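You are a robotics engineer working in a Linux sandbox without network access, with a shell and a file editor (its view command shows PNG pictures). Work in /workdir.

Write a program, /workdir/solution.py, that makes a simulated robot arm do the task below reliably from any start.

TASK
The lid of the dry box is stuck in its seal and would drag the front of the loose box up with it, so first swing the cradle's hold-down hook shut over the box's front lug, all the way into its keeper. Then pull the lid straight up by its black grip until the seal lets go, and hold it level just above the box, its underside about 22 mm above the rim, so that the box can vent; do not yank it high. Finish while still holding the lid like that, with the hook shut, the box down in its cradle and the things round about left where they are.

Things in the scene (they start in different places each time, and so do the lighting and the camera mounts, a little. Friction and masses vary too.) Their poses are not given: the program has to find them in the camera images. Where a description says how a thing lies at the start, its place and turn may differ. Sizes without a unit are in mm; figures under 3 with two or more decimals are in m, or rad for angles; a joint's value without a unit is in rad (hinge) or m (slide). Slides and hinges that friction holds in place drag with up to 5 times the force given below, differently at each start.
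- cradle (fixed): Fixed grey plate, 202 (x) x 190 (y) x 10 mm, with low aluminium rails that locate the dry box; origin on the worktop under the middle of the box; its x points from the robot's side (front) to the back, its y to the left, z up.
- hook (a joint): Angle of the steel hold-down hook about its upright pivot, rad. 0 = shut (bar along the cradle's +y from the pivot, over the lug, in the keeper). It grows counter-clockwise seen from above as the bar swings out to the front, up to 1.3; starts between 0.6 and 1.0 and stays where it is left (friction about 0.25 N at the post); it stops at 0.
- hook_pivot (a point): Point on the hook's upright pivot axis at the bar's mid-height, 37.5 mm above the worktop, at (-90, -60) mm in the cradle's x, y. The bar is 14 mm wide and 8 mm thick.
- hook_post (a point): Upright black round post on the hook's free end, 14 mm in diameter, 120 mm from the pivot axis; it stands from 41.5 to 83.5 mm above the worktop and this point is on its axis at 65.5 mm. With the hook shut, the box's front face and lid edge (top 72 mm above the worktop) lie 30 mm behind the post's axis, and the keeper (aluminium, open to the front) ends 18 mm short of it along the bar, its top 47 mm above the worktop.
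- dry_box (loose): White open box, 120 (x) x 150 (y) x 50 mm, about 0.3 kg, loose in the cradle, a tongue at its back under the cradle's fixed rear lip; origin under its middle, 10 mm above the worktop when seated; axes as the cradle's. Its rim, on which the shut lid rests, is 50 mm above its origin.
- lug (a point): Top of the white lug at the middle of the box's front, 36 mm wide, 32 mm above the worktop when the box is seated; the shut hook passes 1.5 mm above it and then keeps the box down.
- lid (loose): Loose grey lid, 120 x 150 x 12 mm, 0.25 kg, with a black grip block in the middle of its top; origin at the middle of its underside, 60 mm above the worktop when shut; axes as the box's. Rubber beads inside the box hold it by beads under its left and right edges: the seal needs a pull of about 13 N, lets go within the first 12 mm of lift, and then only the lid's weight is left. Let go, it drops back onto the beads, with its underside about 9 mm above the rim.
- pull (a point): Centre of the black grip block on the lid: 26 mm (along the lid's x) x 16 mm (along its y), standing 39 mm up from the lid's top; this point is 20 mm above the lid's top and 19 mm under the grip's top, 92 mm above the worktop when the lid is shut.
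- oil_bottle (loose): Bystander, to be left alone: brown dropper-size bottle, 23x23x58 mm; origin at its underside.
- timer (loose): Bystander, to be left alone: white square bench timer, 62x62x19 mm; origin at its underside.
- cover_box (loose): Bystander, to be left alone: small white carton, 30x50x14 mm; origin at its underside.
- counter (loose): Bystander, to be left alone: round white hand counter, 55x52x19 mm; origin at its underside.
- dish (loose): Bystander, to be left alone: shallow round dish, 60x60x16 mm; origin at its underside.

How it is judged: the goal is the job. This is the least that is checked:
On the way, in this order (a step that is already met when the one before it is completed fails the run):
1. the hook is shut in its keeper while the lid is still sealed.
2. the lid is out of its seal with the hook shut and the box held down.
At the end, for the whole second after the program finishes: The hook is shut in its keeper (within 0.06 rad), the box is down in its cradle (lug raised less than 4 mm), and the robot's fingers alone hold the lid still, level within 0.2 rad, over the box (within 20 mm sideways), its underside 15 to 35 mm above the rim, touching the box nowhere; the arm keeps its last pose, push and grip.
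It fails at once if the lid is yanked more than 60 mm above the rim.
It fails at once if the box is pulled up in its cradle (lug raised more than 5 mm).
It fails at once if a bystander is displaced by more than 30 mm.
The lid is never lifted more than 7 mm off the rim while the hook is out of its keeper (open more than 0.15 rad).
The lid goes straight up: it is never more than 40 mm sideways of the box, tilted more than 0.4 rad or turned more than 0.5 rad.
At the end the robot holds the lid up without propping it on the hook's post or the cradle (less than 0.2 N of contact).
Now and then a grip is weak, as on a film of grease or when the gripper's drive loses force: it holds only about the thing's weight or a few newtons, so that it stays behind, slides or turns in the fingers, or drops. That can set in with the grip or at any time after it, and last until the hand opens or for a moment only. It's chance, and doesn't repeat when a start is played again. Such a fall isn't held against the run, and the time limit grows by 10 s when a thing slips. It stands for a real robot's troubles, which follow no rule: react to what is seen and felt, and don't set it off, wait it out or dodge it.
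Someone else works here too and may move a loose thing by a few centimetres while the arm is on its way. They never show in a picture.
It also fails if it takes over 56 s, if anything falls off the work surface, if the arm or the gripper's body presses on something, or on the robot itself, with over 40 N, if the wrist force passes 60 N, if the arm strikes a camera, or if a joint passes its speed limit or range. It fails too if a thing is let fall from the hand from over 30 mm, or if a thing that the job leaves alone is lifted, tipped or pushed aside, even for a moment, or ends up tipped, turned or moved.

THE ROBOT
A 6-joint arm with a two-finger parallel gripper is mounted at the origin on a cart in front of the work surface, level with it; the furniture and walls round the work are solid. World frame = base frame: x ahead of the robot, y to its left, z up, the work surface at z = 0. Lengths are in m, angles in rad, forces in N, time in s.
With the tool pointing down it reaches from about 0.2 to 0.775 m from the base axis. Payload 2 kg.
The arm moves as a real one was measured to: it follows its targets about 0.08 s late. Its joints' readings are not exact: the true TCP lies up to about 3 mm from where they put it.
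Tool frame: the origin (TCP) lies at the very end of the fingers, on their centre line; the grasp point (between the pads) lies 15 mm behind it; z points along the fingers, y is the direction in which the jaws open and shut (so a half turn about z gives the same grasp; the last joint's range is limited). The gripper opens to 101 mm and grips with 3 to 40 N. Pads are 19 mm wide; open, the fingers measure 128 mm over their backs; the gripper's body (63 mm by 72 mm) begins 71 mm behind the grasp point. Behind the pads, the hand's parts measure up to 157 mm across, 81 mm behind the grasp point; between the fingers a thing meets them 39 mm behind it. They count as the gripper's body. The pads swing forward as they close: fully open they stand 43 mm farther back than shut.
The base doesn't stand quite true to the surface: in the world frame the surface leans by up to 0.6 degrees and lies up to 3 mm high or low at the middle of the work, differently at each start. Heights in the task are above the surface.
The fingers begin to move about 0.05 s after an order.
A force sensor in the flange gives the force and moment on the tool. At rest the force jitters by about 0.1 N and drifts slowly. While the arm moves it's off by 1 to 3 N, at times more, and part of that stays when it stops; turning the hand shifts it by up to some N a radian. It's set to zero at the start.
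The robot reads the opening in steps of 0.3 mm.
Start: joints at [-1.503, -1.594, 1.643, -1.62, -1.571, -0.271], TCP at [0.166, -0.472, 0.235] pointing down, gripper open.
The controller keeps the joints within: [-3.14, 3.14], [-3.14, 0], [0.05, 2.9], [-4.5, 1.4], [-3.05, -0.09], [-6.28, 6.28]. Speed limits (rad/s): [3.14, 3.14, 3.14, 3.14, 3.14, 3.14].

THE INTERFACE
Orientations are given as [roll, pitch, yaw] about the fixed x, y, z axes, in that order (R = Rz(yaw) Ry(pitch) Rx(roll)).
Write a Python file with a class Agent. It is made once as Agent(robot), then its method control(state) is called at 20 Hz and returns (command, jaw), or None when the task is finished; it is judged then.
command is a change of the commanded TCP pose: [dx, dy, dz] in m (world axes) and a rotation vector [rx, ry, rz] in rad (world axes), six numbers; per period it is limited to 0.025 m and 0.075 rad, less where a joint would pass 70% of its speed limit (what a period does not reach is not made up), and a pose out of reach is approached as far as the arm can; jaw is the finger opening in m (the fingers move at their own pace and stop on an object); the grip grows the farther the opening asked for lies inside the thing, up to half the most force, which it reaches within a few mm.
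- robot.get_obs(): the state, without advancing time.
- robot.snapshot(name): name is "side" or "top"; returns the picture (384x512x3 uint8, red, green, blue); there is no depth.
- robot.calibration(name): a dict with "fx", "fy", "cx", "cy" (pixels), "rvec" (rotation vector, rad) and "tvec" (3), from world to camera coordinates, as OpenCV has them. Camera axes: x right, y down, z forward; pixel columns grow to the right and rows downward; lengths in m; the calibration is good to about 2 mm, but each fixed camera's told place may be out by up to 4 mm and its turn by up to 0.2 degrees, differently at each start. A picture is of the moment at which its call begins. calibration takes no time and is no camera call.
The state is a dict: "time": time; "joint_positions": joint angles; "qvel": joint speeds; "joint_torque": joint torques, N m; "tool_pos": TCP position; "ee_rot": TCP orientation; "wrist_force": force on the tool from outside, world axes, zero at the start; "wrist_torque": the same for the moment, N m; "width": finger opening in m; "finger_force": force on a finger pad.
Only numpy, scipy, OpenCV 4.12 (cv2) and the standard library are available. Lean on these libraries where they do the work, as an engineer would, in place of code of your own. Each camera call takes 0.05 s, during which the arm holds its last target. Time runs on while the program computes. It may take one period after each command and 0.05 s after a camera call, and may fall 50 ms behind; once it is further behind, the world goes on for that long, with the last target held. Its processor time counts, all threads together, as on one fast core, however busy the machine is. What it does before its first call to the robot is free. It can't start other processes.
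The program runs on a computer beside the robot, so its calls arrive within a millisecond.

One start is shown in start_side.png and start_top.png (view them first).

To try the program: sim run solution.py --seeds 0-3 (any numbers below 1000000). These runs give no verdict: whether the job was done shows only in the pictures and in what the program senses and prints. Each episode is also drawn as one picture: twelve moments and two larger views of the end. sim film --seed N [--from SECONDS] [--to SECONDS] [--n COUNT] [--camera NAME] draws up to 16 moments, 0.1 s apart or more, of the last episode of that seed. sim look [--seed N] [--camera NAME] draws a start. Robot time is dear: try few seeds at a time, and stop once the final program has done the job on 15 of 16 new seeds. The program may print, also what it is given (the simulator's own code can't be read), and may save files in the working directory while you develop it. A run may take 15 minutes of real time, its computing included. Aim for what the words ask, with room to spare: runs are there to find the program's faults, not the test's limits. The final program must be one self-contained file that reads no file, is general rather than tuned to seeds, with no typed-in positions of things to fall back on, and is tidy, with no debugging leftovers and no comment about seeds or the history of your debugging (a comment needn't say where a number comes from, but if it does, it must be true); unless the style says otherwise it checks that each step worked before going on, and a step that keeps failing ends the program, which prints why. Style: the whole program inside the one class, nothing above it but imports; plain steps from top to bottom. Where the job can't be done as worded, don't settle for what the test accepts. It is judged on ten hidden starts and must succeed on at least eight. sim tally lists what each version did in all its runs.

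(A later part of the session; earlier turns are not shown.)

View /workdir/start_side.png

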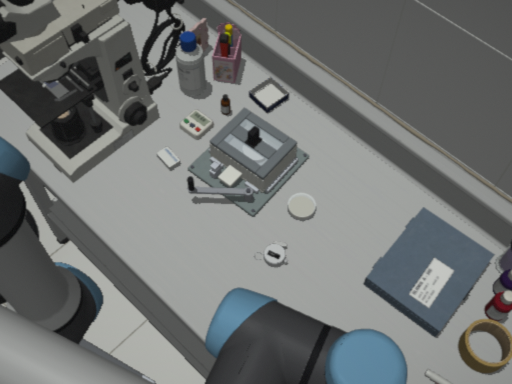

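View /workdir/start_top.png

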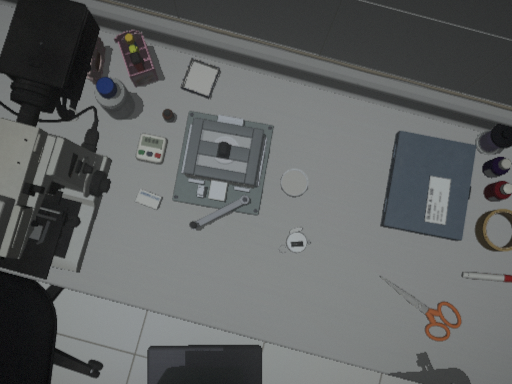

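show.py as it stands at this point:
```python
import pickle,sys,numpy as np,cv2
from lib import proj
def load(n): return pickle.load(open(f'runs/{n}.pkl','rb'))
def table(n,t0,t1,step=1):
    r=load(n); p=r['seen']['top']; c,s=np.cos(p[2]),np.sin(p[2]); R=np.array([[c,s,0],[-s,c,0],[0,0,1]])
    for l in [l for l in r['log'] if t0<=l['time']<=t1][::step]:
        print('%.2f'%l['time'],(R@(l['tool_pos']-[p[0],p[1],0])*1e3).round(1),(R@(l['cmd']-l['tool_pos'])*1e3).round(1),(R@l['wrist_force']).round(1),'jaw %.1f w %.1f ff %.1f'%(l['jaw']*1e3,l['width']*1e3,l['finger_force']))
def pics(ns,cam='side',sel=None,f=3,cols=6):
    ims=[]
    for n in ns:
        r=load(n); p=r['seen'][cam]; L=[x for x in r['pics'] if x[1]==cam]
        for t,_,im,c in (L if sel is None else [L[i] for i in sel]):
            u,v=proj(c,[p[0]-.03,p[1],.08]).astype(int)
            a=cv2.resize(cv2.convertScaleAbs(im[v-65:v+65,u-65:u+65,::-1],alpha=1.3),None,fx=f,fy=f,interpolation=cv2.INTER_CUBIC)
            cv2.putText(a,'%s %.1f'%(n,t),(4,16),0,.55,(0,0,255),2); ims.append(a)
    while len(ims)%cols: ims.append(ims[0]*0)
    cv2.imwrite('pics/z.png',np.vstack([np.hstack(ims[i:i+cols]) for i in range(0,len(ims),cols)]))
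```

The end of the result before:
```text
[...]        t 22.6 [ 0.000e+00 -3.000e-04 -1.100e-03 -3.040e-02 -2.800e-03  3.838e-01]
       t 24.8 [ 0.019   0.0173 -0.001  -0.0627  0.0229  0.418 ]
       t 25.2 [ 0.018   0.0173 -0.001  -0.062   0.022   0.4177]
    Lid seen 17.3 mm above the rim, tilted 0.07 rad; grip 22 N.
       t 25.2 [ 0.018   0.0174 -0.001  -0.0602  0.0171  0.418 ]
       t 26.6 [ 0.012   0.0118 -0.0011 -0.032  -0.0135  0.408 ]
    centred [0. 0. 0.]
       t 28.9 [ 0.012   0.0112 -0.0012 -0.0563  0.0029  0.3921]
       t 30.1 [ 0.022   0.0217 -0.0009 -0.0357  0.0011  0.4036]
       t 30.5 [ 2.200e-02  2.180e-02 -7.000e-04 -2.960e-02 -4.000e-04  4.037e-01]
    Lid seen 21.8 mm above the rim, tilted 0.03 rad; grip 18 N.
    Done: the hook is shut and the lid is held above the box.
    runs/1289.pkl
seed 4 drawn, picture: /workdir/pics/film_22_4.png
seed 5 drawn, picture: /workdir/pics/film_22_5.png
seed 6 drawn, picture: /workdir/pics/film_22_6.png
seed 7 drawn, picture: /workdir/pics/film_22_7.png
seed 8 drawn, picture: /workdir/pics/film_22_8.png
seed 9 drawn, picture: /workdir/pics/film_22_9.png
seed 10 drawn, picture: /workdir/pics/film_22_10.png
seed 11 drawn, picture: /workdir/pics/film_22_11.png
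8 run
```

```bash
cd /workdir; python3 -c "
from show import *
for n in (1240,1289):
  r=load(n);print(r['marks']);m=r['marks']
  table(n,m[1][1]-.5,m[1][1]+2.3,1); print(); table(n,m[1][1]+2.3,99,5)
pics([1240,1241,1246,1245,1279,1282,1285,1289],sel=[2,4],cols=4,f=4)"
```

View /workdir/pics/z.png

```text
[('close', 21.0333), ('pull', 23.9333), ('close', 28.1833), ('pull', 30.0833)]
23.43 [ 4.4 -0.8 85. ] [-0.  0. -0.] [0.6 5.3 1. ] jaw 14.5 w 15.9 ff 1.9
23.48 [ 4.4 -0.8 85.1] [-0.   0.  -0.1] [0.5 5.7 1.5] jaw 13.8 w 15.9 ff 9.0
23.53 [ 4.4 -0.8 85.1] [-0.   0.  -0.1] [0.1 5.7 2.1] jaw 13.1 w 15.6 ff 16.7
23.58 [ 4.4 -0.8 85.1] [-0.   0.  -0.1] [0.4 5.4 2.3] jaw 12.4 w 15.6 ff 17.1
23.63 [ 4.4 -0.8 85.1] [-0.   0.  -0.1] [0.5 5.6 1.8] jaw 0.0 w 15.6 ff 17.1
23.68 [ 4.4 -0.8 85.1] [-0.   0.  -0.1] [0.5 5.7 2.2] jaw 0.0 w 15.6 ff 17.1
23.73 [ 4.4 -0.8 85.1] [-0.   0.  -0.1] [0.5 5.6 2.5] jaw 0.0 w 15.6 ff 17.1
23.78 [ 4.4 -0.8 85.1] [-0.   0.  -0.1] [0.3 5.8 1.9] jaw 0.0 w 15.6 ff 17.1
23.83 [ 4.4 -0.8 85.1] [-0.   0.  -0.1] [0.3 5.5 2.3] jaw 0.0 w 15.6 ff 17.1
23.88 [ 4.4 -0.8 85.1] [-0.   0.  -0.1] [0.3 5.7 2.1] jaw 0.0 w 15.6 ff 17.1
23.93 [ 4.4 -0.8 85.1] [-0.   0.   0.5] [0.4 5.5 2.2] jaw 0.0 w 15.6 ff 17.1
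24.03 [ 4.4 -0.8 85.2] [-0.  0.  1.] [1.  5.4 0.5] jaw 0.0 w 15.6 ff 17.2
24.08 [ 4.3 -0.8 85.3] [0.1 0.  1.5] [ 1.2  4.8 -2.9] jaw 0.0 w 15.6 ff 17.6
24.13 [ 4.2 -0.8 85.6] [0.2 0.  1.8] [ 1.3  4.6 -3.8] jaw 0.0 w 15.6 ff 17.6
24.18 [ 4.  -0.7 85.9] [ 0.4 -0.1  2. ] [ 1.3  5.7 -5.7] jaw 0.0 w 15.6 ff 18.0
24.23 [ 4.  -0.7 86.4] [ 0.4 -0.1  2.2] [ 1.3  4.9 -5.7] jaw 0.0 w 15.6 ff 18.0
24.28 [ 4.  -0.7 87. ] [ 0.4 -0.1  2.2] [ 1.2  5.3 -5.8] jaw 0.0 w 15.6 ff 18.0
24.33 [ 3.9 -0.6 87.4] [ 0.5 -0.2  2.4] [  2.3   5.5 -13.1] jaw 0.0 w 15.3 ff 18.6
24.38 [ 3.7 -0.6 87.5] [ 0.7 -0.2  2.8] [  3.1   5.3 -16.9] jaw 0.0 w 15.3 ff 19.0
24.43 [ 3.5 -0.5 87.7] [ 0.9 -0.2  3.2] [  3.9   5.  -17.9] jaw 0.0 w 15.3 ff 19.1
24.48 [ 3.5 -0.5 88.2] [ 0.9 -0.2  3.4] [  3.1   5.  -17.1] jaw 0.0 w 15.3 ff 19.3
24.53 [ 3.5 -0.6 88.8] [ 0.9 -0.2  3.3] [  1.8   5.  -14.7] jaw 0.0 w 15.3 ff 19.5
24.58 [ 3.5 -0.6 89.6] [ 0.9 -0.2  3.2] [  1.    5.5 -13. ] jaw 0.0 w 15.3 ff 19.8
24.63 [ 3.5 -0.6 90.3] [ 0.8 -0.2  3. ] [  0.9   5.2 -11.8] jaw 0.0 w 15.3 ff 20.0
24.68 [ 3.6 -0.6 91. ] [ 0.8 -0.2  2.9] [  1.    5.8 -10.2] jaw 0.0 w 15.3 ff 20.2
24.73 [ 3.6 -0.6 91.8] [ 0.7 -0.1  2.7] [ 1.   5.4 -9.2] jaw 0.0 w 15.3 ff 20.3
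24.78 [ 3.7 -0.6 92.5] [ 0.7 -0.1  2.6] [ 1.2  5.1 -8.3] jaw 0.0 w 15.3 ff 20.5
24.83 [ 3.8 -0.6 93.2] [ 0.6 -0.1  2.5] [ 1.2  5.1 -7.7] jaw 0.0 w 15.3 ff 20.7
24.88 [ 3.9 -0.6 93.9] [ 0.5 -0.1  2.4] [ 1.2  4.8 -6.8] jaw 0.0 w 15.3 ff 20.8
24.93 [ 4.  -0.6 94.7] [ 0.4 -0.1  2.2] [ 0.4  4.5 -1.2] jaw 0.0 w 15.3 ff 21.7
24.98 [ 4.1 -0.7 95.6] [ 0.3 -0.   1.9] [ 0.8  4.8 -3. ] jaw 0.0 w 15.3 ff 21.3
25.03 [ 4.2 -0.8 96.2] [ 0.2 -0.   1.8] [ 0.8  4.9 -2.6] jaw 0.0 w 15.3 ff 21.4
25.08 [ 4.2 -0.8 96.9] [ 0.2 -0.   1.8] [ 1.   5.  -2.3] jaw 0.0 w 15.3 ff 21.4
25.13 [ 4.2 -0.8 97.5] [0.1 0.  1.7] [ 1.8  5.6 -2.8] jaw 0.0 w 15.3 ff 21.3
25.18 [ 4.2 -0.7 98.1] [ 0.2 -0.   1.8] [ 1.5  5.6 -3. ] jaw 0.0 w 15.3 ff 21.3
25.23 [ 4.2 -0.7 98.7] [ 0.2 -0.   1.8] [ 1.4  5.5 -2.6] jaw 0.0 w 15.3 ff 21.3
25.28 [ 4.2 -0.7 99.3] [ 0.2 -0.   1.8] [ 1.1  5.6 -3. ] jaw 0.0 w 15.3 ff 21.3
25.33 [ 4.2 -0.7 99.9] [ 0.2 -0.   1.8] [ 1.4  4.8 -3.2] jaw 0.0 w 15.3 ff 21.3
25.38 [  4.2  -0.7 100.5] [ 0.2 -0.   1.8] [ 1.2  4.9 -2.7] jaw 0.0 w 15.3 ff 21.3
25.43 [  4.2  -0.7 101.1] [ 0.2 -0.   1.8] [ 1.3  5.  -2.8] jaw 0.0 w 15.3 ff 21.3
25.48 [  4.2  -0.7 101.6] [ 0.2 -0.   1.8] [ 1.4  5.  -3.1] jaw 0.0 w 15.3 ff 21.3
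25.53 [  4.2  -0.7 102.2] [ 0.2 -0.   1.8] [ 1.5  4.7 -3.3] jaw 0.0 w 15.3 ff 21.3
25.58 [  4.2  -0.7 102.8] [ 0.2 -0.   1.8] [ 1.4  5.5 -2.8] jaw 0.0 w 15.3 ff 21.3
25.63 [  4.2  -0.7 103.4] [ 0.2 -0.   1.8] [ 1.5  5.3 -3.1] jaw 0.0 w 15.3 ff 21.3
25.68 [  4.2  -0.7 104. ] [ 0.2 -0.   1.8] [ 1.7  5.5 -2.8] jaw 0.0 w 15.3 ff 21.3
25.73 [  4.2  -0.7 104.6] [ 0.2 -0.   1.8] [ 1.2  4.9 -2.2] jaw 0.0 w 15.3 ff 21.4
25.78 [  4.2  -0.7 105.2] [ 0.2 -0.   1.8] [ 1.5  5.2 -2.8] jaw 0.0 w 15.3 ff 21.1
25.83 [  4.2  -0.7 105.8] [ 0.2 -0.   1.2] [ 1.8  5.3 -2.9] jaw 0.0 w 15.3 ff 21.1
25.88 [  4.2  -0.7 106.4] [ 0.2 -0.   0.6] [ 1.6  5.1 -2.3] jaw 0.0 w 15.3 ff 21.1
25.93 [  4.3  -0.7 106.7] [ 0.1 -0.   0.3] [ 1.3  5.3 -2.4] jaw 0.0 w 15.3 ff 21.1
25.98 [  4.3  -0.7 106.7] [ 0.1 -0.   0.3] [ 1.3  5.5 -2.3] jaw 0.0 w 15.3 ff 21.1
26.03 [  4.2  -0.7 106.7] [ 0.2 -0.   0.3] [ 1.5  5.6 -2.5] jaw 0.0 w 15.3 ff 21.1
26.13 [  4.2  -0.7 106.7] [ 0.2 -0.   0.3] [ 1.2  5.7 -2.6] jaw 0.0 w 15.3 ff 21.1
26.18 [  4.2  -0.7 106.7] [ 0.2 -0.   0.3] [ 1.5  5.6 -2.5] jaw 0.0 w 15.3 ff 21.1
26.23 [  4.2  -0.7 106.7] [ 0.2 -0.   0.3] [ 1.4  6.  -2.4] jaw 0.0 w 15.3 ff 21.1

26.23 [  4.2  -0.7 106.7] [ 0.2 -0.   0.3] [ 1.4  6.  -2.4] jaw 0.0 w 15.3 ff 21.1
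26.48 [  4.2  -0.7 106.7] [ 0.2 -0.  -0.4] [ 1.3  5.7 -2.5] jaw 0.0 w 15.3 ff 21.1
26.83 [  4.2  -0.7 104.2] [ 0.2 -0.  -1.5] [ 1.2  5.6 -2.5] jaw 0.0 w 15.3 ff 21.1
27.08 [  4.2  -0.7 100.6] [ 0.2 -0.  -0.8] [ 1.   5.2 -0.8] jaw 0.0 w 15.3 ff 21.3
27.33 [  4.4  -0.8 100.3] [-0.  0. -0.] [1.6 5.6 0.7] jaw 32.0 w 26.7 ff 0.0
27.58 [  4.4  -0.8 100.2] [-0. -0. -0.] [1.6 5.6 1. ] jaw 32.0 w 32.1 ff 0.0
27.88 [  4.4  -0.8 100.2] [-0.   0.  -2.7] [1.5 5.6 1.3] jaw 32.0 w 32.1 ff 0.0
28.13 [ 4.3 -0.8 96. ] [ 0.1 -0.   0. ] [ 1.2  5.1 -0. ] jaw 32.0 w 32.1 ff 0.0
28.38 [ 4.4 -0.8 96. ] [ 0. -0.  0.] [ 1.1  5.1 -0.2] jaw 31.3 w 32.1 ff 0.0
28.63 [ 4.4 -0.8 96. ] [ 0. -0.  0.] [ 1.2  5.1 -0.1] jaw 27.8 w 29.3 ff 0.0
28.88 [ 4.4 -0.8 96. ] [ 0. -0.  0.] [1.4 5.1 0.1] jaw 24.3 w 25.8 ff 0.0
29.13 [ 4.4 -0.8 96. ] [ 0. -0.  0.] [1.1 4.9 0.1] jaw 20.8 w 22.2 ff 0.0
29.38 [ 4.4 -0.8 96. ] [ 0. -0.  0.] [1.1 4.9 0.2] jaw 17.3 w 18.7 ff 0.0
29.63 [ 4.4 -0.8 96.1] [-0.   0.1 -0.1] [0.8 4.9 0.6] jaw 13.8 w 15.9 ff 9.0
29.88 [ 4.4 -0.8 96.1] [-0.   0.1 -0.1] [0.9 4.6 0.9] jaw 0.0 w 15.6 ff 17.2
30.18 [ 4.4 -0.8 96.1] [-0.   0.1  1. ] [ 1.2  4.6 -0.2] jaw 0.0 w 15.6 ff 17.2
30.43 [ 4.2 -0.7 98.3] [ 0.2 -0.   1.7] [ 1.8  5.3 -3.3] jaw 0.0 w 15.6 ff 17.5
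30.68 [  4.2  -0.7 101.2] [ 0.2 -0.   1.8] [ 1.1  5.7 -2.8] jaw 0.0 w 15.6 ff 17.5
30.93 [  4.2  -0.7 104.1] [ 0.2 -0.   1.7] [ 1.5  5.4 -3.3] jaw 0.0 w 15.6 ff 17.5
31.18 [  4.3  -0.7 106.7] [ 0.1 -0.   0.3] [ 1.5  4.9 -2.9] jaw 0.0 w 15.6 ff 17.5
31.48 [  4.2  -0.7 106.7] [ 0.2 -0.   0.3] [ 1.6  4.9 -3. ] jaw 0.0 w 15.6 ff 17.5
31.73 [  4.2  -0.7 106.7] [ 0.2 -0.   0.3] [ 1.2  4.8 -3.2] jaw 0.0 w 15.6 ff 17.5
[('close', 19.75), ('pull', 22.65), ('close', 26.95), ('pull', 28.85)]
22.15 [ 5.4  1.6 85. ] [-0.  0. -0.] [-1.7  1.9  0.9] jaw 14.5 w 15.9 ff 1.8
22.20 [ 5.4  1.6 85.1] [-0.   0.  -0.1] [-1.9  2.1  1.5] jaw 13.8 w 15.6 ff 8.3
22.25 [ 5.4  1.6 85.1] [-0.1  0.  -0.1] [-1.9  2.1  2. ] jaw 13.1 w 15.6 ff 15.4
22.30 [ 5.4  1.6 85.2] [-0.1  0.  -0.2] [-2.6  2.2  2.2] jaw 12.4 w 15.3 ff 17.2
22.35 [ 5.4  1.6 85.2] [-0.1  0.1 -0.2] [-2.2  2.3  2.3] jaw 0.0 w 15.3 ff 17.2
22.40 [ 5.4  1.6 85.2] [-0.1  0.1 -0.2] [-2.3  2.1  2.3] jaw 0.0 w 15.3 ff 17.2
22.45 [ 5.4  1.6 85.2] [-0.1  0.  -0.2] [-2.1  2.   2.3] jaw 0.0 w 15.3 ff 17.2
22.50 [ 5.4  1.6 85.2] [-0.1  0.  -0.2] [-2.2  2.   2.4] jaw 0.0 w 15.3 ff 17.2
22.55 [ 5.4  1.6 85.2] [-0.1  0.1 -0.2] [-2.3  2.2  2.4] jaw 0.0 w 15.3 ff 17.2
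22.60 [ 5.4  1.6 85.2] [-0.1  0.  -0.2] [-2.4  2.2  2.4] jaw 0.0 w 15.3 ff 17.2
22.65 [ 5.4  1.6 85.2] [-0.1  0.1  0.4] [-2.2  2.1  2.6] jaw 0.0 w 15.3 ff 17.2
22.75 [ 5.4  1.6 85.2] [-0.1  0.   1. ] [-1.2  2.1 -0.1] jaw 0.0 w 15.3 ff 17.3
22.80 [ 5.3  1.6 85.3] [0.1 0.  1.5] [-1.2  2.  -1.2] jaw 0.0 w 15.3 ff 17.4
22.85 [ 5.3  1.6 85.8] [0.1 0.  1.6] [-1.   2.1 -1. ] jaw 0.0 w 15.3 ff 17.4
22.90 [ 5.3  1.6 86.3] [0.1 0.  1.6] [-1.4  1.6 -1.4] jaw 0.0 w 15.3 ff 17.4
22.95 [ 5.3  1.6 86.9] [0.1 0.  1.6] [-1.3  2.1 -0.9] jaw 0.0 w 15.3 ff 17.4
23.00 [ 5.3  1.6 87.5] [0.1 0.  1.6] [-2.   1.9 -1. ] jaw 0.0 w 15.3 ff 17.4
23.05 [ 5.2  1.6 88.1] [0.1 0.  1.7] [-1.8  1.4 -4.5] jaw 0.0 w 15.3 ff 17.7
23.10 [ 5.   1.7 88.4] [ 0.4 -0.1  1.9] [-1.4  2.1 -6.6] jaw 0.0 w 15.3 ff 17.9
23.15 [ 4.9  1.7 88.9] [ 0.4 -0.1  2.1] [-1.3  2.  -6.1] jaw 0.0 w 15.3 ff 17.9
23.20 [ 4.9  1.7 89.4] [ 0.4 -0.1  2.1] [-1.7  1.8 -6.2] jaw 0.0 w 15.3 ff 17.9
23.25 [ 4.9  1.7 89.9] [ 0.5 -0.1  2.2] [  0.1   2.1 -13.2] jaw 0.0 w 15.3 ff 18.6
23.30 [ 4.6  1.8 90.1] [ 0.7 -0.2  2.6] [  1.    2.1 -18.3] jaw 0.0 w 15.1 ff 19.0
23.35 [ 4.5  1.8 90.3] [ 0.9 -0.2  3. ] [  0.5   2.8 -18.6] jaw 0.0 w 15.1 ff 19.4
23.40 [ 4.4  1.8 90.9] [ 1.  -0.2  3.1] [ -0.7   2.5 -16.2] jaw 0.0 w 15.1 ff 19.7
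23.45 [ 4.4  1.8 91.5] [ 0.9 -0.2  3. ] [ -1.1   2.5 -14. ] jaw 0.0 w 15.1 ff 20.0
23.50 [ 4.5  1.8 92.2] [ 0.9 -0.2  2.9] [ -2.    2.4 -12.8] jaw 0.0 w 15.1 ff 20.2
23.55 [ 4.5  1.7 93. ] [ 0.9 -0.1  2.7] [ -2.1   2.5 -11.2] jaw 0.0 w 15.1 ff 20.4
23.60 [ 4.6  1.7 93.7] [ 0.8 -0.1  2.6] [-2.2  2.4 -9.9] jaw 0.0 w 15.1 ff 20.5
23.65 [ 4.7  1.7 94.4] [ 0.7 -0.1  2.5] [-2.6  3.  -8.9] jaw 0.0 w 15.1 ff 20.7
23.70 [ 4.7  1.7 95.1] [ 0.7 -0.1  2.4] [-2.1  2.8 -8.3] jaw 0.0 w 15.1 ff 20.8
23.75 [ 4.8  1.7 95.8] [ 0.6 -0.1  2.3] [-1.9  2.8 -7.5] jaw 0.0 w 15.1 ff 20.9
23.80 [ 4.9  1.7 96.4] [ 0.5 -0.1  2.2] [-2.3  2.4 -6.7] jaw 0.0 w 15.1 ff 21.0
23.85 [ 4.9  1.7 97.1] [ 0.4 -0.1  2.1] [-2.1  2.7 -3.6] jaw 0.0 w 15.1 ff 21.6
23.90 [ 5.1  1.6 98. ] [ 0.3 -0.   1.9] [-1.9  2.2 -3.1] jaw 0.0 w 15.1 ff 21.5
23.95 [ 5.1  1.6 98.6] [ 0.2 -0.   1.8] [-2.2  2.4 -2.8] jaw 0.0 w 15.1 ff 21.5
24.00 [ 5.2  1.6 99.3] [ 0.2 -0.   1.8] [-2.3  2.4 -2.2] jaw 0.0 w 15.1 ff 21.6
24.05 [ 5.2  1.6 99.9] [0.2 0.  1.7] [-1.6  1.7 -2.6] jaw 0.0 w 15.1 ff 21.6
24.10 [  5.2   1.6 100.5] [ 0.2 -0.   1.7] [-1.7  2.6 -2.7] jaw 0.0 w 15.1 ff 21.6
24.15 [  5.2   1.6 101.1] [ 0.2 -0.   1.7] [-1.6  2.5 -2.6] jaw 0.0 w 15.1 ff 21.6
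24.20 [  5.2   1.6 101.7] [ 0.2 -0.   1.7] [-1.9  2.5 -2.8] jaw 0.0 w 15.1 ff 21.6
24.25 [  5.2   1.6 102.3] [ 0.2 -0.   1.7] [-1.5  2.3 -2.7] jaw 0.0 w 15.1 ff 21.6
24.30 [  5.2   1.6 102.9] [ 0.2 -0.   1.7] [-2.   2.4 -2.4] jaw 0.0 w 15.1 ff 21.5
24.35 [  5.2   1.6 103.5] [ 0.2 -0.   1.7] [-1.9  2.2 -2.7] jaw 0.0 w 15.1 ff 21.6
24.40 [  5.2   1.6 104.1] [ 0.2 -0.   1.7] [-1.9  2.6 -2.5] jaw 0.0 w 15.1 ff 21.6
24.45 [  5.2   1.6 104.7] [ 0.2 -0.   1.7] [-2.1  2.6 -2.2] jaw 0.0 w 15.1 ff 21.6
24.50 [  5.2   1.6 105.3] [ 0.2 -0.   1.7] [-1.9  2.6 -2.2] jaw 0.0 w 15.1 ff 21.6
24.55 [  5.2   1.6 105.9] [ 0.2 -0.   1.1] [-2.   2.4 -2.8] jaw 0.0 w 15.1 ff 21.6
24.60 [  5.2   1.6 106.4] [ 0.2 -0.   0.6] [-1.7  2.4 -2.3] jaw 0.0 w 15.1 ff 21.5
24.65 [  5.3   1.6 106.7] [ 0.1 -0.   0.3] [-2.   1.9 -2.2] jaw 0.0 w 15.1 ff 21.5
24.70 [  5.3   1.6 106.8] [ 0.1 -0.   0.2] [-2.2  2.  -2.5] jaw 0.0 w 15.1 ff 21.6
24.75 [  5.2   1.6 106.8] [ 0.2 -0.   0.2] [-2.1  1.8 -2.5] jaw 0.0 w 15.1 ff 21.6
24.85 [  5.2   1.6 106.8] [ 0.2 -0.   0.2] [-2.2  2.  -3. ] jaw 0.0 w 15.1 ff 21.6
24.90 [  5.2   1.6 106.8] [ 0.2 -0.   0.2] [-2.1  2.1 -2.9] jaw 0.0 w 15.1 ff 21.6
24.95 [  5.2   1.6 106.8] [ 0.2 -0.   0.2] [-1.9  1.8 -2.9] jaw 0.0 w 15.1 ff 21.5

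24.95 [  5.2   1.6 106.8] [ 0.2 -0.   0.2] [-1.9  1.8 -2.9] jaw 0.0 w 15.1 ff 21.5
25.20 [  5.2   1.6 106.8] [ 0.2 -0.  -0.4] [-1.9  2.  -2.8] jaw 0.0 w 15.1 ff 21.6
25.55 [  5.2   1.6 104.3] [ 0.2 -0.  -1.5] [-2.1  1.8 -1.9] jaw 0.0 w 15.1 ff 21.6
25.80 [  5.2   1.6 100.8] [ 0.2 -0.  -1.5] [-1.3  2.4 -1.5] jaw 0.0 w 15.1 ff 21.6
26.05 [ 5.4  1.6 99.6] [ 0.  0. -0.] [-1.4  1.8  1.2] jaw 32.0 w 20.2 ff 0.0
26.30 [ 5.4  1.6 99.6] [-0. -0.  0.] [-1.6  2.   0.9] jaw 32.0 w 32.1 ff 0.0
26.55 [ 5.4  1.6 99.6] [ 0.  -0.  -1.2] [-1.9  1.9  0.6] jaw 32.0 w 32.1 ff 0.0
26.85 [ 5.3  1.6 96.1] [ 0.1 -0.  -0.1] [-1.7  2.3  0.7] jaw 32.0 w 32.1 ff 0.0
27.10 [ 5.4  1.6 96. ] [-0. -0.  0.] [-1.6  2.4  0.5] jaw 32.0 w 32.1 ff 0.0
27.35 [ 5.4  1.6 96. ] [-0. -0.  0.] [-1.7  2.2  0.6] jaw 28.5 w 29.8 ff 0.0
27.60 [ 5.4  1.6 96. ] [-0. -0. -0.] [-1.5  2.1  0.6] jaw 25.0 w 26.4 ff 0.0
27.85 [ 5.4  1.6 96. ] [-0.  0.  0.] [-1.7  2.2  0.3] jaw 21.5 w 23.0 ff 0.0
28.10 [ 5.4  1.6 96. ] [-0. -0. -0.] [-1.7  2.1  1. ] jaw 18.0 w 19.3 ff 0.0
28.35 [ 5.4  1.5 96. ] [-0.   0.1 -0. ] [-1.9  1.9  0.9] jaw 14.5 w 15.9 ff 1.5
28.60 [ 5.4  1.5 96.1] [-0.   0.1 -0.1] [-2.5  2.   2.2] jaw 0.0 w 15.3 ff 17.7
28.85 [ 5.4  1.5 96.1] [-0.   0.1  0.5] [-2.7  2.   2.1] jaw 0.0 w 15.3 ff 17.7
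29.15 [ 5.2  1.6 97.8] [ 0.2 -0.   1.7] [-2.1  2.3 -2.2] jaw 0.0 w 15.3 ff 17.5
29.40 [  5.2   1.6 100.7] [ 0.2 -0.   1.7] [-1.9  2.1 -2.6] jaw 0.0 w 15.3 ff 17.5
29.65 [  5.2   1.6 103.6] [ 0.2 -0.   1.7] [-1.9  2.2 -2.4] jaw 0.0 w 15.3 ff 17.5
29.90 [  5.2   1.6 106.4] [ 0.2 -0.   0.6] [-1.3  2.5 -2.2] jaw 0.0 w 15.3 ff 17.5
30.20 [  5.2   1.6 106.8] [ 0.2 -0.   0.2] [-2.1  2.1 -2.3] jaw 0.0 w 15.3 ff 17.5
30.45 [  5.2   1.6 106.8] [ 0.2 -0.   0.2] [-2.   2.3 -2.4] jaw 0.0 w 15.3 ff 17.5
```

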